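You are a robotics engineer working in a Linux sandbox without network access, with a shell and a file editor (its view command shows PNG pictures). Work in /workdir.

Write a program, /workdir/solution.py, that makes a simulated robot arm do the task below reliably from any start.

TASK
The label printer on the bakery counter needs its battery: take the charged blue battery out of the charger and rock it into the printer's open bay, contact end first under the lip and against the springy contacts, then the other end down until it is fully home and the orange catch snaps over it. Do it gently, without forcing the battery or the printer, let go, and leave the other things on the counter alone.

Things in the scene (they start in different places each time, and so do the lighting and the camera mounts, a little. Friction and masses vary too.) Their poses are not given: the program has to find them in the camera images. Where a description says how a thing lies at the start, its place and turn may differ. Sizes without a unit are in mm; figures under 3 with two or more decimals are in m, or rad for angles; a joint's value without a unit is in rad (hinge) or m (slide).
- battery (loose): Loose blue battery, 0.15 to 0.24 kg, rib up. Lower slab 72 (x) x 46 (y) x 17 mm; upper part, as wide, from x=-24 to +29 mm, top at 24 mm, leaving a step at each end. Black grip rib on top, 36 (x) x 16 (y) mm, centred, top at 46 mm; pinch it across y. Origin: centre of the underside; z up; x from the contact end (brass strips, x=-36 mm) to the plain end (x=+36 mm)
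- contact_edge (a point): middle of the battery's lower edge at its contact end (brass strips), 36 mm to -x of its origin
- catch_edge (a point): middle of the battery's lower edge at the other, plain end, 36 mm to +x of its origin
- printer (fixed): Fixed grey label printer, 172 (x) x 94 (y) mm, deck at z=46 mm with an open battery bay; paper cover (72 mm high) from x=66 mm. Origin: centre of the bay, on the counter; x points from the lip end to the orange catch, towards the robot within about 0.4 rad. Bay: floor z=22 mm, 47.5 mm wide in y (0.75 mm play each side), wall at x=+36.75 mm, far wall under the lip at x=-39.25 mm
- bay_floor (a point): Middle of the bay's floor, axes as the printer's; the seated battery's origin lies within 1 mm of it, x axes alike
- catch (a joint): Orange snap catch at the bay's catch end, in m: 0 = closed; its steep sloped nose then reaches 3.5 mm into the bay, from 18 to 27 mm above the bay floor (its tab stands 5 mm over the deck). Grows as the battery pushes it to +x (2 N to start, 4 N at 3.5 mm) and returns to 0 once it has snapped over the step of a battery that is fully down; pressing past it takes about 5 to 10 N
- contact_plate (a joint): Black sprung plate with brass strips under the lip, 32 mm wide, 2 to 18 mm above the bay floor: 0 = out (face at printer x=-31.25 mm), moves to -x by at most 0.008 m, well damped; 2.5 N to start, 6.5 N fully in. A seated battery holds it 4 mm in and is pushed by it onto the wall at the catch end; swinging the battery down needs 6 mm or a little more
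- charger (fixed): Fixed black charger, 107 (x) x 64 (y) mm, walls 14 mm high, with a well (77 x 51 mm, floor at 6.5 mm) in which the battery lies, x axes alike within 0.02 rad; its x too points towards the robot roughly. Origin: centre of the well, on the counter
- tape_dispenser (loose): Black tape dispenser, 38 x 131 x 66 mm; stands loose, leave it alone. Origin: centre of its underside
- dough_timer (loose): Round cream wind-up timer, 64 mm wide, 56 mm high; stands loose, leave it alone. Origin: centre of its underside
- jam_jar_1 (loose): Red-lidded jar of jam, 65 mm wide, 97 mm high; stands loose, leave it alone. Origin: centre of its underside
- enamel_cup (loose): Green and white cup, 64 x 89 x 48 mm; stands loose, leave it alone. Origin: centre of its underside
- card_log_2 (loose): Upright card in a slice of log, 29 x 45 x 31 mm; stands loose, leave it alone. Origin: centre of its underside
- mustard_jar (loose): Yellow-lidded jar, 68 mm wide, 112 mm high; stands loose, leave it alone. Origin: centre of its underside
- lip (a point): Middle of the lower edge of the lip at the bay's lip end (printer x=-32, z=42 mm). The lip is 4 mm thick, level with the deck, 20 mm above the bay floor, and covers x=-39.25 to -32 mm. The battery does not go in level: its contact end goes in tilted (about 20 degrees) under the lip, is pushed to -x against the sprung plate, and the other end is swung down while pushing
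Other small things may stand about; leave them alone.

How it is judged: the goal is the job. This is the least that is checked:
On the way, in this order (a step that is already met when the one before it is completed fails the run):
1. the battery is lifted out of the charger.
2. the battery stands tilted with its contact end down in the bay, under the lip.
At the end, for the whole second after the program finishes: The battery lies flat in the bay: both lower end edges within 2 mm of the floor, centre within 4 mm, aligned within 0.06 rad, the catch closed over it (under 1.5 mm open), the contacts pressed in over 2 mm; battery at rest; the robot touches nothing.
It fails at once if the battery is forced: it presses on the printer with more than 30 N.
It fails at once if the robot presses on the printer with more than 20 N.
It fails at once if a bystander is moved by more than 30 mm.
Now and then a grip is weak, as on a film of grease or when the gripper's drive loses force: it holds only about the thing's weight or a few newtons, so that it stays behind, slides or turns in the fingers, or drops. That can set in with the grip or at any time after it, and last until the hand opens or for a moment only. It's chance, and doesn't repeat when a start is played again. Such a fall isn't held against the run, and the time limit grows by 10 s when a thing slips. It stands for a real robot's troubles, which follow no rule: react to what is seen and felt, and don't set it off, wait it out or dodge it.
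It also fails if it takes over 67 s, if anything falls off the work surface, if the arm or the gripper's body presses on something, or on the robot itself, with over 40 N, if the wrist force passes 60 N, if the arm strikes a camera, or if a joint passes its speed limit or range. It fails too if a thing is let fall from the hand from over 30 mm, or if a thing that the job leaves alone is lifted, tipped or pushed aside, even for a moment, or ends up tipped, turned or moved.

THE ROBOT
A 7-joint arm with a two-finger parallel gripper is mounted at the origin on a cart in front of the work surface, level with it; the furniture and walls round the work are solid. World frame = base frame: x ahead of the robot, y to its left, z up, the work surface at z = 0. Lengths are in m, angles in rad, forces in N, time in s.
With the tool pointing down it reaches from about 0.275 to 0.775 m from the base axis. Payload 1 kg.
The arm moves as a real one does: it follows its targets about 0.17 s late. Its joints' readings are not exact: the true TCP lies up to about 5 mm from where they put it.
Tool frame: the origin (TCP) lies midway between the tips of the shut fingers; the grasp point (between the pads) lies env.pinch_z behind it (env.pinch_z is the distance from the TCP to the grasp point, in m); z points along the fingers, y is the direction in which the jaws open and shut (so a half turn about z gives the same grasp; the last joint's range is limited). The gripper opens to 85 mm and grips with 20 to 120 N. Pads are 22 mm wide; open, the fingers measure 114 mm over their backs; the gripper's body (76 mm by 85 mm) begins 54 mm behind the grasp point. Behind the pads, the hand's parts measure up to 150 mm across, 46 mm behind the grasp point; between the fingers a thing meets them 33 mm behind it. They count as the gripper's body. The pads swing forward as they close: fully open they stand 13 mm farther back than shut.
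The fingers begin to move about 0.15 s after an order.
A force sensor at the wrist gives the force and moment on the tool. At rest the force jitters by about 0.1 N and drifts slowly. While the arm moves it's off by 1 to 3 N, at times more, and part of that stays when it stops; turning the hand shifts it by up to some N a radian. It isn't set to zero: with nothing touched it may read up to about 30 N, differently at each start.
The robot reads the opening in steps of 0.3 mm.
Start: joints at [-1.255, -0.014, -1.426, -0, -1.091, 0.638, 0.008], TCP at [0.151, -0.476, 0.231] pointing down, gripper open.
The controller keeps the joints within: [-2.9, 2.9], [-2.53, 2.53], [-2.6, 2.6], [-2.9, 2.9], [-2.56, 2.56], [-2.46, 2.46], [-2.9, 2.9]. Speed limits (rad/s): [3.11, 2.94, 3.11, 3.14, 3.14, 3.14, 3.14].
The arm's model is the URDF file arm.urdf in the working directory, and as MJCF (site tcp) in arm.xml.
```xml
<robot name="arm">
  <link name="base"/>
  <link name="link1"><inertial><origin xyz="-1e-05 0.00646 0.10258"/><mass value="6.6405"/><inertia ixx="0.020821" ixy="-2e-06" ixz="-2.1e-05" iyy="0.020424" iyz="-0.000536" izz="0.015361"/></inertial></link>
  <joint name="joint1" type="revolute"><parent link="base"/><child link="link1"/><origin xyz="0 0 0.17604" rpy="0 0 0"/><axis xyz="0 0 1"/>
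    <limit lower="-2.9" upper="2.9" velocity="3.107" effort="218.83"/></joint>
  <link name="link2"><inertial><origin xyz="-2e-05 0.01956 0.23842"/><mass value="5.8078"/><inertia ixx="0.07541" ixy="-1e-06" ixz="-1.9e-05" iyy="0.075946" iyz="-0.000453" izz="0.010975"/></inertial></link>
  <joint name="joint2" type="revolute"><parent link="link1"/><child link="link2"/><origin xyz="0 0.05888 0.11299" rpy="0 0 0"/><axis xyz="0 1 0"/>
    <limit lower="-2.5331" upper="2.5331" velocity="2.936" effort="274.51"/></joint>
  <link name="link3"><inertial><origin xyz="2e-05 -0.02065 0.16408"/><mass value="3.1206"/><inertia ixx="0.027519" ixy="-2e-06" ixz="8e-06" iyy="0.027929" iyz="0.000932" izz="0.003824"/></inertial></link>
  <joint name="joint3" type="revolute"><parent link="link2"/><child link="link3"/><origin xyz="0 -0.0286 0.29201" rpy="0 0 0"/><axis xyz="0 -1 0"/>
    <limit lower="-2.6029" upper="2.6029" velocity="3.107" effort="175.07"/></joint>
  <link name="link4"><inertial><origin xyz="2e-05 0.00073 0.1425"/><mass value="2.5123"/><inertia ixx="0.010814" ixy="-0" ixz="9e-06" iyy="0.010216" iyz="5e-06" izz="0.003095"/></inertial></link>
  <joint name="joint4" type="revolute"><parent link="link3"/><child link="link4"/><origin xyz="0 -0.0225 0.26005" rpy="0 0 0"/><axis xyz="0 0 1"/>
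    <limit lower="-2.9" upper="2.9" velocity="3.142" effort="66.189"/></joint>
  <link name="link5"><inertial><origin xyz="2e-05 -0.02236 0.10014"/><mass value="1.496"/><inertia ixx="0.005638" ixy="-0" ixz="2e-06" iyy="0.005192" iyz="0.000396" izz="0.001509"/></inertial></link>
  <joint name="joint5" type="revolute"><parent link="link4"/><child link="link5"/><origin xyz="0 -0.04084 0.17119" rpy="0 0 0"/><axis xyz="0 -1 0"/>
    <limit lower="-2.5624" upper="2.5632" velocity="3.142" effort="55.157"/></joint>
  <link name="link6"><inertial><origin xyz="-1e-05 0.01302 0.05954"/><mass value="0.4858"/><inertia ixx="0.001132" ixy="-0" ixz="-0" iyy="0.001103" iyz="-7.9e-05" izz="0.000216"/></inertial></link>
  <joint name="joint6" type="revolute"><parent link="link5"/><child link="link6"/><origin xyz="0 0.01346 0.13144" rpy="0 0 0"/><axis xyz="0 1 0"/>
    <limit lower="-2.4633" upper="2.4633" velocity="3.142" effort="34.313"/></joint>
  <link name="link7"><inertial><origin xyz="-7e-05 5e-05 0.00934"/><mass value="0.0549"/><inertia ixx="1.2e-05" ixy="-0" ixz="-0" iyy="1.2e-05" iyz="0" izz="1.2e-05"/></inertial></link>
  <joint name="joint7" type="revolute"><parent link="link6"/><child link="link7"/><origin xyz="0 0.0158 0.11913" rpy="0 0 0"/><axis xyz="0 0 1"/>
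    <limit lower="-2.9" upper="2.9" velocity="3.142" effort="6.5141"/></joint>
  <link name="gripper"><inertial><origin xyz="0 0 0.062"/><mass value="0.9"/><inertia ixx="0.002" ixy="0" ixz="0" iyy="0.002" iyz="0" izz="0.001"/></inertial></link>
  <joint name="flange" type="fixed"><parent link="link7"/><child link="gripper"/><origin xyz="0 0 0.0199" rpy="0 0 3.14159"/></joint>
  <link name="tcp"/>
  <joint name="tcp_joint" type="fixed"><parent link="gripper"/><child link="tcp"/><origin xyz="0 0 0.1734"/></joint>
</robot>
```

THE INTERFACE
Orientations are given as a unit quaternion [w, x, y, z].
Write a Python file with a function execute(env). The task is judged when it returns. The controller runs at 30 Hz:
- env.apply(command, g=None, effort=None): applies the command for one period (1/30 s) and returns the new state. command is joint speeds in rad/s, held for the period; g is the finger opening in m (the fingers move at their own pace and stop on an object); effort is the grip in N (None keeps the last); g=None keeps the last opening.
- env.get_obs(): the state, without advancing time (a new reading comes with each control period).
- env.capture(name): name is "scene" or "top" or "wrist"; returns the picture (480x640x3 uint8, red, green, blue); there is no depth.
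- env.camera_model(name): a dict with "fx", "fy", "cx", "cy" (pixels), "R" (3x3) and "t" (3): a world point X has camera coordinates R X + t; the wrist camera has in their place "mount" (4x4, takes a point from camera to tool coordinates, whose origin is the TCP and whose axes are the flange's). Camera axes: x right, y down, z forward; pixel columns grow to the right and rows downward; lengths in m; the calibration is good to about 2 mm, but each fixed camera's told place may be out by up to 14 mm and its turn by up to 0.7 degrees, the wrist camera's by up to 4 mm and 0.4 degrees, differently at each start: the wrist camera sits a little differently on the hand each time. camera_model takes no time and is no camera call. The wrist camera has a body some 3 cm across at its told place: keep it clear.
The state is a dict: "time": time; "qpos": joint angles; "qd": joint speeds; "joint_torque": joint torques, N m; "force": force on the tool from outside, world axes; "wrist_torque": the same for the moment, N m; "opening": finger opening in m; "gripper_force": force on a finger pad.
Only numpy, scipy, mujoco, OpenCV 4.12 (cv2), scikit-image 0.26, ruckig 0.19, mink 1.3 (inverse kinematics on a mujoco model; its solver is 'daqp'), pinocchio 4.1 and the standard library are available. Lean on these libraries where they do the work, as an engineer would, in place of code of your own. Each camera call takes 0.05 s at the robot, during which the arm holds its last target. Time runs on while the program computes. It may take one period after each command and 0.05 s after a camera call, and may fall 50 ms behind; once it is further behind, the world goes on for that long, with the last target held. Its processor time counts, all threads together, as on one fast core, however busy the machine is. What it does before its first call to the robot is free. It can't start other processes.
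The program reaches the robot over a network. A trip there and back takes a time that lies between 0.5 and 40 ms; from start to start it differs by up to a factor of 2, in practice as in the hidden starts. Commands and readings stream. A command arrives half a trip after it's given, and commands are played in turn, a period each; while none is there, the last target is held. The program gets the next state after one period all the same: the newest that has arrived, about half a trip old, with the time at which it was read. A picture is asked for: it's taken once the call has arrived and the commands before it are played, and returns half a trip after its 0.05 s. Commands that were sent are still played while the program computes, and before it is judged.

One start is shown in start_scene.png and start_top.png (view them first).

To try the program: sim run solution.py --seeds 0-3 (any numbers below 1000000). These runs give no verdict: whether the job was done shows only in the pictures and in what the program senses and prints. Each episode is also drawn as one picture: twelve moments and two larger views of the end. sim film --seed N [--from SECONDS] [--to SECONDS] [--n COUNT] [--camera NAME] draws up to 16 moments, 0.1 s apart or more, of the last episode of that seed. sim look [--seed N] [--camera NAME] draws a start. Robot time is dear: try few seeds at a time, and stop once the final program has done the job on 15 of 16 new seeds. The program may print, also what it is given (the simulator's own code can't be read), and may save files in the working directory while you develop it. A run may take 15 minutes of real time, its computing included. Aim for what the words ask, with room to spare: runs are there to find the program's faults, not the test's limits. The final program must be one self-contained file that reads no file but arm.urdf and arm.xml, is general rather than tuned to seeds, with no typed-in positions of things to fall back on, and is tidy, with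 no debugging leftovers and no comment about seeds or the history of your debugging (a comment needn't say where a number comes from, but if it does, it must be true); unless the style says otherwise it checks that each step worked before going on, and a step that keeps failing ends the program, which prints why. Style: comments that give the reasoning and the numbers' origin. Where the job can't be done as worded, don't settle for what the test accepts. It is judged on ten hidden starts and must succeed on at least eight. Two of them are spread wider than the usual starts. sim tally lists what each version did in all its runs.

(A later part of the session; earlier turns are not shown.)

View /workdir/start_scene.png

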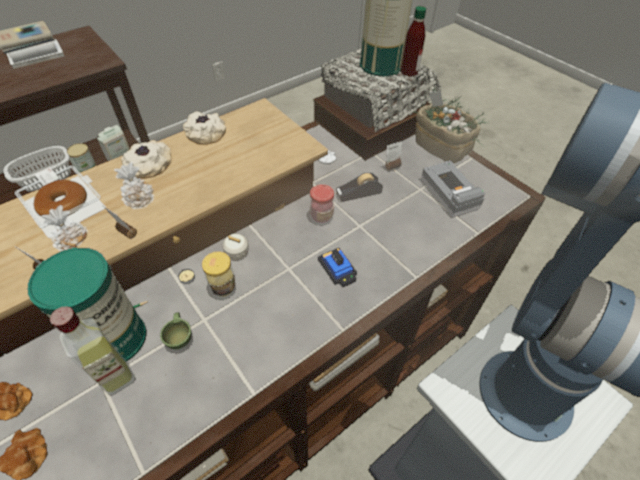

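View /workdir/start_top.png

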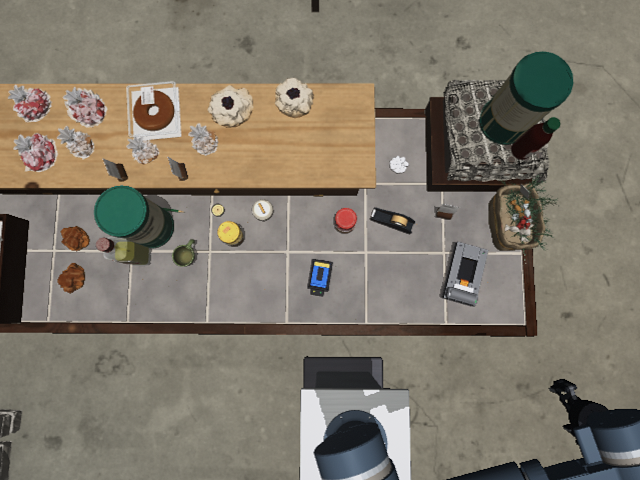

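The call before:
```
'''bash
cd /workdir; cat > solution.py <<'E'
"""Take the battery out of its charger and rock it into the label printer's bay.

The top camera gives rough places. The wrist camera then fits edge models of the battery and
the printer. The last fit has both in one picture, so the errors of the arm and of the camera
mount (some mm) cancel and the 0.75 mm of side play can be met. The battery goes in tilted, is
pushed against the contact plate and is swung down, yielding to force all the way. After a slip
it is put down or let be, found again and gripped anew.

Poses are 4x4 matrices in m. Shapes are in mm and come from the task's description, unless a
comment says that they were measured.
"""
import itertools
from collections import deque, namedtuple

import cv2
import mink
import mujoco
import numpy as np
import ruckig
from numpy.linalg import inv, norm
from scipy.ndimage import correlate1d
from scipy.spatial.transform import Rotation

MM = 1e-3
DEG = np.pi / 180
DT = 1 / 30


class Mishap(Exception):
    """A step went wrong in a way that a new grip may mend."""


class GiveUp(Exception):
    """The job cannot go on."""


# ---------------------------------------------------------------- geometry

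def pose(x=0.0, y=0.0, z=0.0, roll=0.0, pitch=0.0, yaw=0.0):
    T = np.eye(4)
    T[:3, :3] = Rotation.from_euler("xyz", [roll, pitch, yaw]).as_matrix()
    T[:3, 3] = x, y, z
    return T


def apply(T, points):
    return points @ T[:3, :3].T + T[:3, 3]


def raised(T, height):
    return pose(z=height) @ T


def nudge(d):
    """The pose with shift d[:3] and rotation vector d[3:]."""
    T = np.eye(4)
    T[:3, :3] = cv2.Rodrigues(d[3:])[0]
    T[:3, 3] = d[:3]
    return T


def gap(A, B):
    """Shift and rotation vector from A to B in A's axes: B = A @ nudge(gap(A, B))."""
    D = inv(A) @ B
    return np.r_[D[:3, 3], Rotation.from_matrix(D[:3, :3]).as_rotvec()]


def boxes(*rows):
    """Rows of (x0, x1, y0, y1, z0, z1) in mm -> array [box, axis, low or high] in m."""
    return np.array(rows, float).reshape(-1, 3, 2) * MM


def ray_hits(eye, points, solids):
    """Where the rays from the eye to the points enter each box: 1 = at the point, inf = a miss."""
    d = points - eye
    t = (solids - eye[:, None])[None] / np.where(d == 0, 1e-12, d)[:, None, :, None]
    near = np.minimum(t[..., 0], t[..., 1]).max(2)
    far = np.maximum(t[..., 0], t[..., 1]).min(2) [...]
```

```text
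0 err[-0.8  0.2  1. ] t 12.7 peak 13.1 sum 16.4 mouth dy 0.13 end[-36.7   0.4   2.   -1.6] rear 0.1 pl/catch[ 5.4 -0.2] []
1 err[ 0.7 -0.1 -0.2] t 12.4 peak 11.9 sum 14.6 mouth dy 0.48 end[-35.8   0.    0.4  -0.3] rear -0.0 pl/catch[ 4.5 -0.2] []
2 err[-0.7  0.1  0.5] t 6.6 peak 24.3 sum 29.5 mouth dy 0.13 end[-24.   -0.3  -0.1  27.1] rear 32.7 pl/catch[ 0.4 -0.2] ["Mishap('the contact end does not go under the lip')"]
3 err[ 0.1 -0.3 -0.2] t 13.0 peak 11.1 sum 15.2 mouth dy 0.37 end[-36.6  -0.6   0.7  -0.6] rear -0.0 pl/catch[ 5.3 -0.2] []
4 err[-0.7  0.1 -0.3] t 12.7 peak 12.2 sum 15.0 mouth dy 0.08 end[-37.4  -0.2   1.   -0.8] rear -0.0 pl/catch[ 6.  -0.2] []
5 err[-0.3 -0.3 -0.3] t 12.7 peak 13.1 sum 16.1 mouth dy 0.11 end[-36.7  -0.1   0.8  -0.7] rear -0.0 pl/catch[ 5.4 -0.2] []
6 err[-0.2  0.3  0.3] t 12.5 peak 15.0 sum 17.6 mouth dy 0.24 end[-35.9   0.2   0.4  -0.4] rear -0.0 pl/catch[ 4.6 -0.2] []
7 err[-0.4 -0.1  0.9] t 12.5 peak 11.9 sum 15.3 mouth dy 0.26 end[-36.2  -0.    1.2  -1. ] rear -0.0 pl/catch[ 4.9 -0.2] []
8 err[ 0.5  0.3 -0.3] t 12.9 peak 11.8 sum 15.7 mouth dy 0.63 end[-36.5   0.6   0.7  -0.6] rear -0.0 pl/catch[ 5.1 -0.2] []
9 err[0.4 0.2 1. ] t 12.5 peak 13.6 sum 16.3 mouth dy 0.03 end[-35.6  -0.1   1.1  -0.9] rear -0.0 pl/catch[ 4.3 -0.2] []
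10 err[-0.6  0.  -0.9] t 12.5 peak 16.3 sum 15.6 mouth dy 0.15 end[-36.2  -0.4   1.1  -0.9] rear -0.0 pl/catch[ 4.9 -0.2] []
11 err[-0.8 -0.2  1. ] t 13.5 peak 12.5 sum 16.8 mouth dy 0.16 end[-36.8  -0.2   1.8  -1.5] rear -0.0 pl/catch[ 5.5 -0.2] []
12 err[-0.5 -0.1 -0.6] t 13.2 peak 15.4 sum 15.2 mouth dy 1.41 end[-37.   -0.    1.2  -1. ] rear -0.0 pl/catch[ 5.6 -0.2] []
13 err[-0.4 -0.3  1.1] t 13.0 peak 14.4 sum 18.0 mouth dy 0.02 end[-36.4  -0.3   1.5  -1.2] rear -0.0 pl/catch[ 5.1 -0.2] []
14 err[0.6 0.1 0.1] t 12.3 peak 11.5 sum 16.1 mouth dy 0.11 end[-35.6  -0.3   0.4  -0.4] rear -0.0 pl/catch[ 4.2 -0.2] []
15 err[-0.7  0.1 -0.8] t 12.7 peak 15.8 sum 16.8 mouth dy 0.24 end[-36.7   0.    1.3  -1. ] rear -0.0 pl/catch[ 5.3 -0.2] []
0.03 [ 0.2  0.2 71.  26.8] [0. 0. 0.] [-0.1 -0.2] 0.0
0.13 [ 0.2  0.2 71.  26.8] [0. 0. 0.] [-0.1 -0.2] 0.0
0.23 [ 0.2  0.2 70.9 26.8] [0. 0. 0.] [-0.1 -0.2] 0.0
0.34 [-0.9  0.2 69.3 26.7] [0. 0. 0.] [-0.1 -0.2] 0.0
0.44 [-4.1 -0.  63.  26.6] [0. 0. 0.] [-0.1 -0.2] 0.0
0.54 [-7.2 -0.  53.  26.7] [0. 0. 0.] [-0.1 -0.2] 0.0
0.64 [-8.8  0.2 42.9 26.9] [0. 0. 0.] [-0.1 -0.2] 0.0
0.74 [-9.4  0.3 37.4 27.1] [0. 0. 0.] [-0.1 -0.2] 0.0
0.84 [-9.7  0.3 36.8 27. ] [0. 0. 0.] [-0.1 -0.2] 0.0
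0.94 [-10.    0.3  37.   27. ] [0. 0. 0.] [-0.1 -0.2] 0.0
1.04 [-10.3   0.3  37.2  27. ] [0. 0. 0.] [-0.1 -0.2] 0.0
1.14 [-10.5   0.3  37.3  27. ] [0. 0. 0.] [-0.1 -0.2] 0.0
1.24 [-10.6   0.2  37.4  26.9] [0. 0. 0.] [-0.1 -0.2] 0.0
1.34 [-10.9   0.2  37.4  26.9] [0. 0. 0.] [-0.1 -0.2] 0.0
1.44 [-11.4   0.2  37.4  26.8] [0. 0. 0.] [-0.1 -0.2] 0.0
1.54 [-11.9   0.2  37.4  26.8] [0. 0. 0.] [-0.1 -0.2] 0.0
1.64 [-12.5   0.2  37.4  26.7] [0. 0. 0.] [-0.1 -0.2] 0.0
1.74 [-13.1   0.2  37.5  26.6] [0. 0. 0.] [-0.1 -0.2] 0.0
1.84 [-13.8   0.2  37.5  26.5] [0. 0. 0.] [-0.1 -0.2] 0.0
1.94 [-14.2   0.1  36.5  26.5] [0. 0. 0.] [-0.1 -0.2] 0.0
2.04 [-14.2   0.1  34.3  26.6] [0. 0. 0.] [-0.1 -0.2] 0.0
2.14 [-14.    0.2  31.7  26.7] [0. 0. 0.] [-0.1 -0.2] 0.0
2.24 [-14.1   0.2  29.6  26.8] [0. 0. 0.] [-0.1 -0.2] 0.0
2.34 [-14.3   0.1  28.3  26.8] [0. 0. 0.] [-0.1 -0.2] 0.0
2.45 [-14.7   0.1  27.6  26.8] [0. 0. 0.] [-0.1 -0.2] 0.0
2.55 [-15.1   0.1  27.1  26.8] [0. 0. 0.] [-0.1 -0.2] 0.0
2.65 [-15.4   0.1  26.7  26.8] [0. 0. 0.] [-0.1 -0.2] 0.0
2.75 [-15.6   0.1  26.3  26.8] [0. 0. 0.] [-0.1 -0.2] 0.0
2.85 [-15.8   0.2  25.7  26.8] [0. 0. 0.] [-0.1 -0.2] 0.0
2.95 [-16.    0.2  25.   26.8] [0. 0. 0.] [-0.1 -0.2] 0.0
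3.05 [-16.2   0.2  24.4  26.8] [0. 0. 0.] [-0.1 -0.2] 0.0
3.15 [-16.4   0.2  23.8  26.8] [0. 0. 0.] [-0.1 -0.2] 0.0
3.25 [-16.6   0.2  23.3  26.8] [0. 0. 0.] [-0.1 -0.2] 0.0
3.35 [-16.8   0.2  22.7  26.8] [0. 0. 0.] [-0.1 -0.2] 0.0
3.45 [-17.    0.2  22.1  26.8] [0. 0. 0.] [-0.1 -0.2] 0.0
3.55 [-17.2   0.2  21.6  26.8] [0. 0. 0.] [-0.1 -0.2] 0.0
3.65 [-17.5   0.2  20.8  26.8] [0. 0. 0.] [-0.1 -0.2] 0.0
3.75 [-17.8   0.2  19.9  26.8] [0. 0. 0.] [-0.1 -0.2] 0.0
3.85 [-18.3   0.2  18.6  26.8] [0. 0. 0.] [-0.1 -0.2] 0.0
3.95 [-18.8   0.2  16.9  26.8] [0. 0. 0.] [-0.1 -0.2] 0.0
4.05 [-19.4   0.2  15.1  26.8] [0. 0. 0.] [-0.1 -0.2] 0.0
4.15 [-20.    0.2  13.4  26.8] [0. 0. 0.] [-0.1 -0.2] 0.0
4.25 [-20.6   0.2  11.7  26.8] [0. 0. 0.] [-0.1 -0.2] 0.0
4.36 [-21.2   0.2  10.1  26.8] [0. 0. 0.] [-0.1 -0.2] 0.0
4.46 [-21.8   0.2   8.4  26.8] [0. 0. 0.] [-0.1 -0.2] 0.0
4.56 [-22.4   0.2   6.7  26.8] [0. 0. 0.] [-0.1 -0.2] 0.0
4.66 [-22.9   0.2   5.2  26.8] [0. 0. 0.] [-0.1 -0.2] 0.0
4.76 [-23.2   0.2   4.1  26.8] [0. 0. 0.] [-0.1 -0.2] 0.0
4.86 [-23.5   0.2   3.3  26.8] [0. 0. 0.] [-0.1 -0.2] 0.0
4.96 [-23.6   0.2   2.9  26.8] [ 0.8 -0.   1.4] [-0.1 -0.2] 1.5
5.06 [-23.5   0.2   2.8  26.9] [1.3 0.  1. ] [-0.1 -0.2] 1.3
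5.16 [-23.5   0.2   2.4  26.9] [ 1.4 -0.   1. ] [-0.1 -0.2] 1.5
5.26 [-23.5   0.3   1.9  26.9] [ 1.7 -0.   1.1] [-0.  -0.2] 1.7
5.36 [-23.6   0.3   1.5  26.9] [ 2.1 -0.   1.4] [-0.  -0.2] 2.2
5.46 [-23.6   0.3   1.2  26.9] [ 2.6 -0.   1.7] [ 0.  -0.2] 2.6
5.56 [-23.8   0.3   0.9  26.9] [2.9 0.  1.8] [ 0.2 -0.2] 2.9
5.66 [-24.1   0.2   0.6  26.9] [3.2 0.1 1.8] [ 0.5 -0.2] 3.2
5.76 [-24.3   0.2  -0.1  26.7] [ 4.4 -0.1 12.3] [ 0.6 -0.2] 16.4
5.86 [-24.5   0.2  -0.   26.7] [ 7.1 -0.3  9.4] [ 0.8 -0.2] 13.0
5.96 [-24.8   0.3  -0.   26.5] [ 7.8 -0.5  6.2] [ 1.1 -0.2] 9.8
6.06 [-25.5   0.3  -0.   26.2] [ 6.8 -0.1  3.2] [ 1.7 -0.2] 7.9
6.16 [-26.6   0.3   0.   25.8] [5.5 0.  0.1] [ 2.7 -0.2] 5.3
6.26 [-27.6   0.3   0.1  25.6] [ 5.1  0.1 -1.2] [ 3.6 -0.2] 5.1
6.36 [-28.2   0.3   0.4  25.4] [ 5.2  0.2 -1.9] [ 4.1 -0.2] 5.2
6.47 [-28.7   0.2   0.7  25.2] [ 5.4  0.1 -1.9] [ 4.6 -0.2] 5.4
6.57 [-29.3   0.2   1.   25. ] [ 5.7  0.1 -1.6] [ 5.1 -0.2] 5.7
6.67 [-29.8   0.2   1.2  24.8] [ 5.9  0.1 -1.2] [ 5.6 -0.2] 5.9
6.77 [-30.3   0.2   1.3  24.6] [ 6.1  0.  -0.8] [ 6.1 -0.2] 6.1
6.87 [-30.8   0.2   1.4  24.4] [ 6.3 -0.  -0.4] [ 6.5 -0.2] 6.3
6.97 [-31.3   0.2   1.4  24.3] [ 6.4 -0.  -0.2] [ 6.9 -0.2] 6.4
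7.07 [-31.6   0.2   1.4  24.1] [ 6.5 -0.  -0.1] [ 7.2 -0.2] 6.5
7.17 [-31.9   0.2   1.4  24. ] [ 6.4 -0.  -0.1] [ 7.4 -0.2] 6.4
7.27 [-31.9   0.2   1.4  24. ] [ 6.5 -0.  -0.1] [ 7.5 -0.2] 6.5
7.37 [-31.9   0.2   1.4  24. ] [ 6.5 -0.  -0.2] [ 7.5 -0.2] 6.6
7.47 [-31.9   0.2   1.4  24. ] [ 6.6 -0.  -0.3] [ 7.5 -0.2] 6.7
7.57 [-31.9   0.2   1.4  24. ] [ 6.6  0.  -0.4] [ 7.5 -0.2] 6.8
7.67 [-31.9   0.2   1.4  24. ] [ 6.7 -0.  -0.4] [ 7.5 -0.2] 6.9
7.77 [-32.4   0.2   1.2  23.7] [ 9.1 -0.2  2.3] [ 7.9 -0.2] 9.6
7.87 [-32.6   0.2   1.   22.9] [ 7.8 -0.   0.4] [ 7.9 -0.2] 7.6
7.97 [-32.8   0.2   1.1  22. ] [ 6.3  0.  -1.3] [ 7.9 -0.2] 6.2
8.07 [-32.7   0.2   1.3  21.4] [ 5.9  0.  -1.7] [ 7.5 -0.2] 5.9
8.17 [-32.6   0.2   1.5  20.9] [ 6.1 -0.  -1.3] [ 7.3 -0.2] 6.1
8.27 [-32.8   0.2   1.6  20.4] [ 6.5 -0.  -0.8] [ 7.4 -0.2] 6.8
8.37 [-33.    0.2   1.5  19.9] [ 6.7 -0.  -0.3] [ 7.5 -0.2] 6.7
8.48 [-33.3   0.2   1.5  19.4] [ 6.4 -0.  -0.1] [ 7.6 -0.2] 6.4
8.58 [-33.5   0.2   1.5  18.8] [ 6.2 -0.  -0.1] [ 7.6 -0.2] 6.2
8.68 [-33.5   0.2   1.4  18.3] [ 6.1 -0.  -0.1] [ 7.5 -0.2] 6.1
8.78 [-33.5   0.2   1.4  17.9] [ 6.  -0.  -0.1] [ 7.4 -0.2] 6.0
8.88 [-33.6   0.2   1.4  17.4] [ 5.9 -0.   0.4] [ 7.3 -0.1] 7.3
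8.98 [-34.    0.2   1.5  16.8] [5.6 0.  0.6] [ 7.6 -0.1] 8.2
9.08 [-34.5   0.2   1.6  16.1] [5.5 0.1 1.2] [ 7.8 -0. ] 9.7
9.18 [-34.8   0.2   1.6  15.3] [5.2 0.1 1.4] [7.9 0.3] 12.8
9.28 [-35.    0.2   1.7  14.3] [4.7 0.2 1.7] [7.9 0.8] 13.3
9.38 [-35.3   0.2   1.8  13.3] [4.1 0.2 1.8] [7.8 1.3] 13.8
9.48 [-35.7   0.2   1.8  12.1] [4.3 0.2 1.7] [7.8 1.2] 9.3
9.58 [-36.    0.2   1.8  11.2] [4.  0.1 1.8] [7.8 0.9] 8.8
9.68 [-36.2   0.2   1.8  10.2] [3.9 0.1 2. ] [7.8 0.8] 8.6
9.78 [-36.3   0.2   1.8   9.2] [3.7 0.  2.1] [7.6 0.7] 8.4
9.88 [-36.3   0.2   1.7   8.3] [3.4 0.  2.1] [7.4 0.8] 8.2
9.98 [-36.3   0.2   1.7   7.3] [ 3.2 -0.   2. ] [7.1 0.9] 8.1
10.08 [-36.3   0.2   1.7   6.4] [ 3.  -0.   1.9] [6.8 1.1] 8.0
10.18 [-36.3   0.2   1.7   5.4] [ 2.7 -0.1  1.9] [6.5 1.2] 7.9
10.28 [-36.2   0.2   1.7   4.6] [ 2.4 -0.   1.9] [6.2 1.4] 7.9
10.39 [-36.2   0.2   1.7   4. ] [ 2.4 -0.1  1.9] [6.  1.6] 8.1
10.49 [-36.2   0.2   1.7   3.4] [ 2.4 -0.1  2. ] [5.9 1.7] 8.2
10.59 [-36.2   0.2   1.7   3. ] [ 2.3 -0.   2.1] [5.8 1.7] 8.2
10.69 [-36.4   0.2   1.6   2.6] [ 2.5 -0.1  2.1] [5.8 1.7] 8.3
10.79 [-36.5   0.2   1.6   2.3] [ 2.4 -0.   2.2] [5.8 1.6] 8.2
10.89 [-36.5   0.2   1.6   1.9] [ 2.3 -0.   2.1] [5.7 1.7] 8.1
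10.99 [-36.5   0.2   1.6   1.6] [ 2.1 -0.   1.9] [5.6 1.8] 8.1
11.09 [-36.4   0.2   1.6   1.3] [ 2.1 -0.   1.7] [5.5 1.9] 8.2
11.19 [-36.4   0.2   1.6   1. ] [ 2.  -0.   1.6] [5.4 2. ] 8.2
11.29 [-36.5   0.2   1.5   0.8] [ 2.  -0.   1.4] [5.4 2. ] 8.3
11.39 [-36.5   0.2   1.5   0.6] [ 2.  -0.   1.4] [5.4 2. ] 8.3
11.49 [-36.6   0.2   1.5   0.4] [ 2.  -0.   1.3] [5.4 2. ] 8.3
11.59 [-36.6   0.2   1.5   0.1] [ 2.  -0.   1.3] [5.4 2. ] 8.3
11.69 [-36.7   0.2   1.5  -0.1] [ 2.  -0.   1.3] [5.4 2. ] 8.4
11.79 [-36.7   0.2   1.5  -0.3] [ 2.  -0.   1.3] [5.4 2.1] 8.4
11.89 [-36.2   0.2   1.3  -0.5] [ 3.9 -0.1  2.1] [ 4.9 -0.2] 4.1
11.99 [-35.8   0.3   1.   -0.6] [ 4.5 -0.1  1.4] [ 4.4 -0.2] 4.5
12.09 [-35.7   0.3   0.8  -0.7] [ 5.2 -0.1  2.9] [ 4.4 -0.2] 8.1
12.19 [-35.8   0.3   1.   -0.8] [ 6.1 -0.   4.1] [ 4.5 -0.2] 10.2
12.29 [-35.9   0.3   1.1  -0.9] [7.2 0.  5.8] [ 4.5 -0.2] 12.1
12.40 [-36.    0.3   1.3  -1.1] [8.3 0.1 7.9] [ 4.7 -0.2] 14.4
12.50 [-36.3   0.3   1.5  -1.2] [ 8.5 -0.5  3.1] [ 5.  -0.2] 9.9
12.60 [-36.8   0.3   2.   -1.5] [ 5.6 -0.2 -1.6] [ 5.4 -0.2] 5.4
12.70 [-36.7   0.4   2.   -1.6] [5.2 0.  0. ] [ 5.4 -0.2] 5.2
0 err[-0.8  0.2  1. ] t 12.7 peak 13.1 sum 16.4 mouth dy 0.13 end[-36.7   0.4   2.   -1.6] rear 0.1 pl/catch[ 5.4 -0.2] []

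real	0m5.294s
user	0m17.126s
sys	0m0.128s
```

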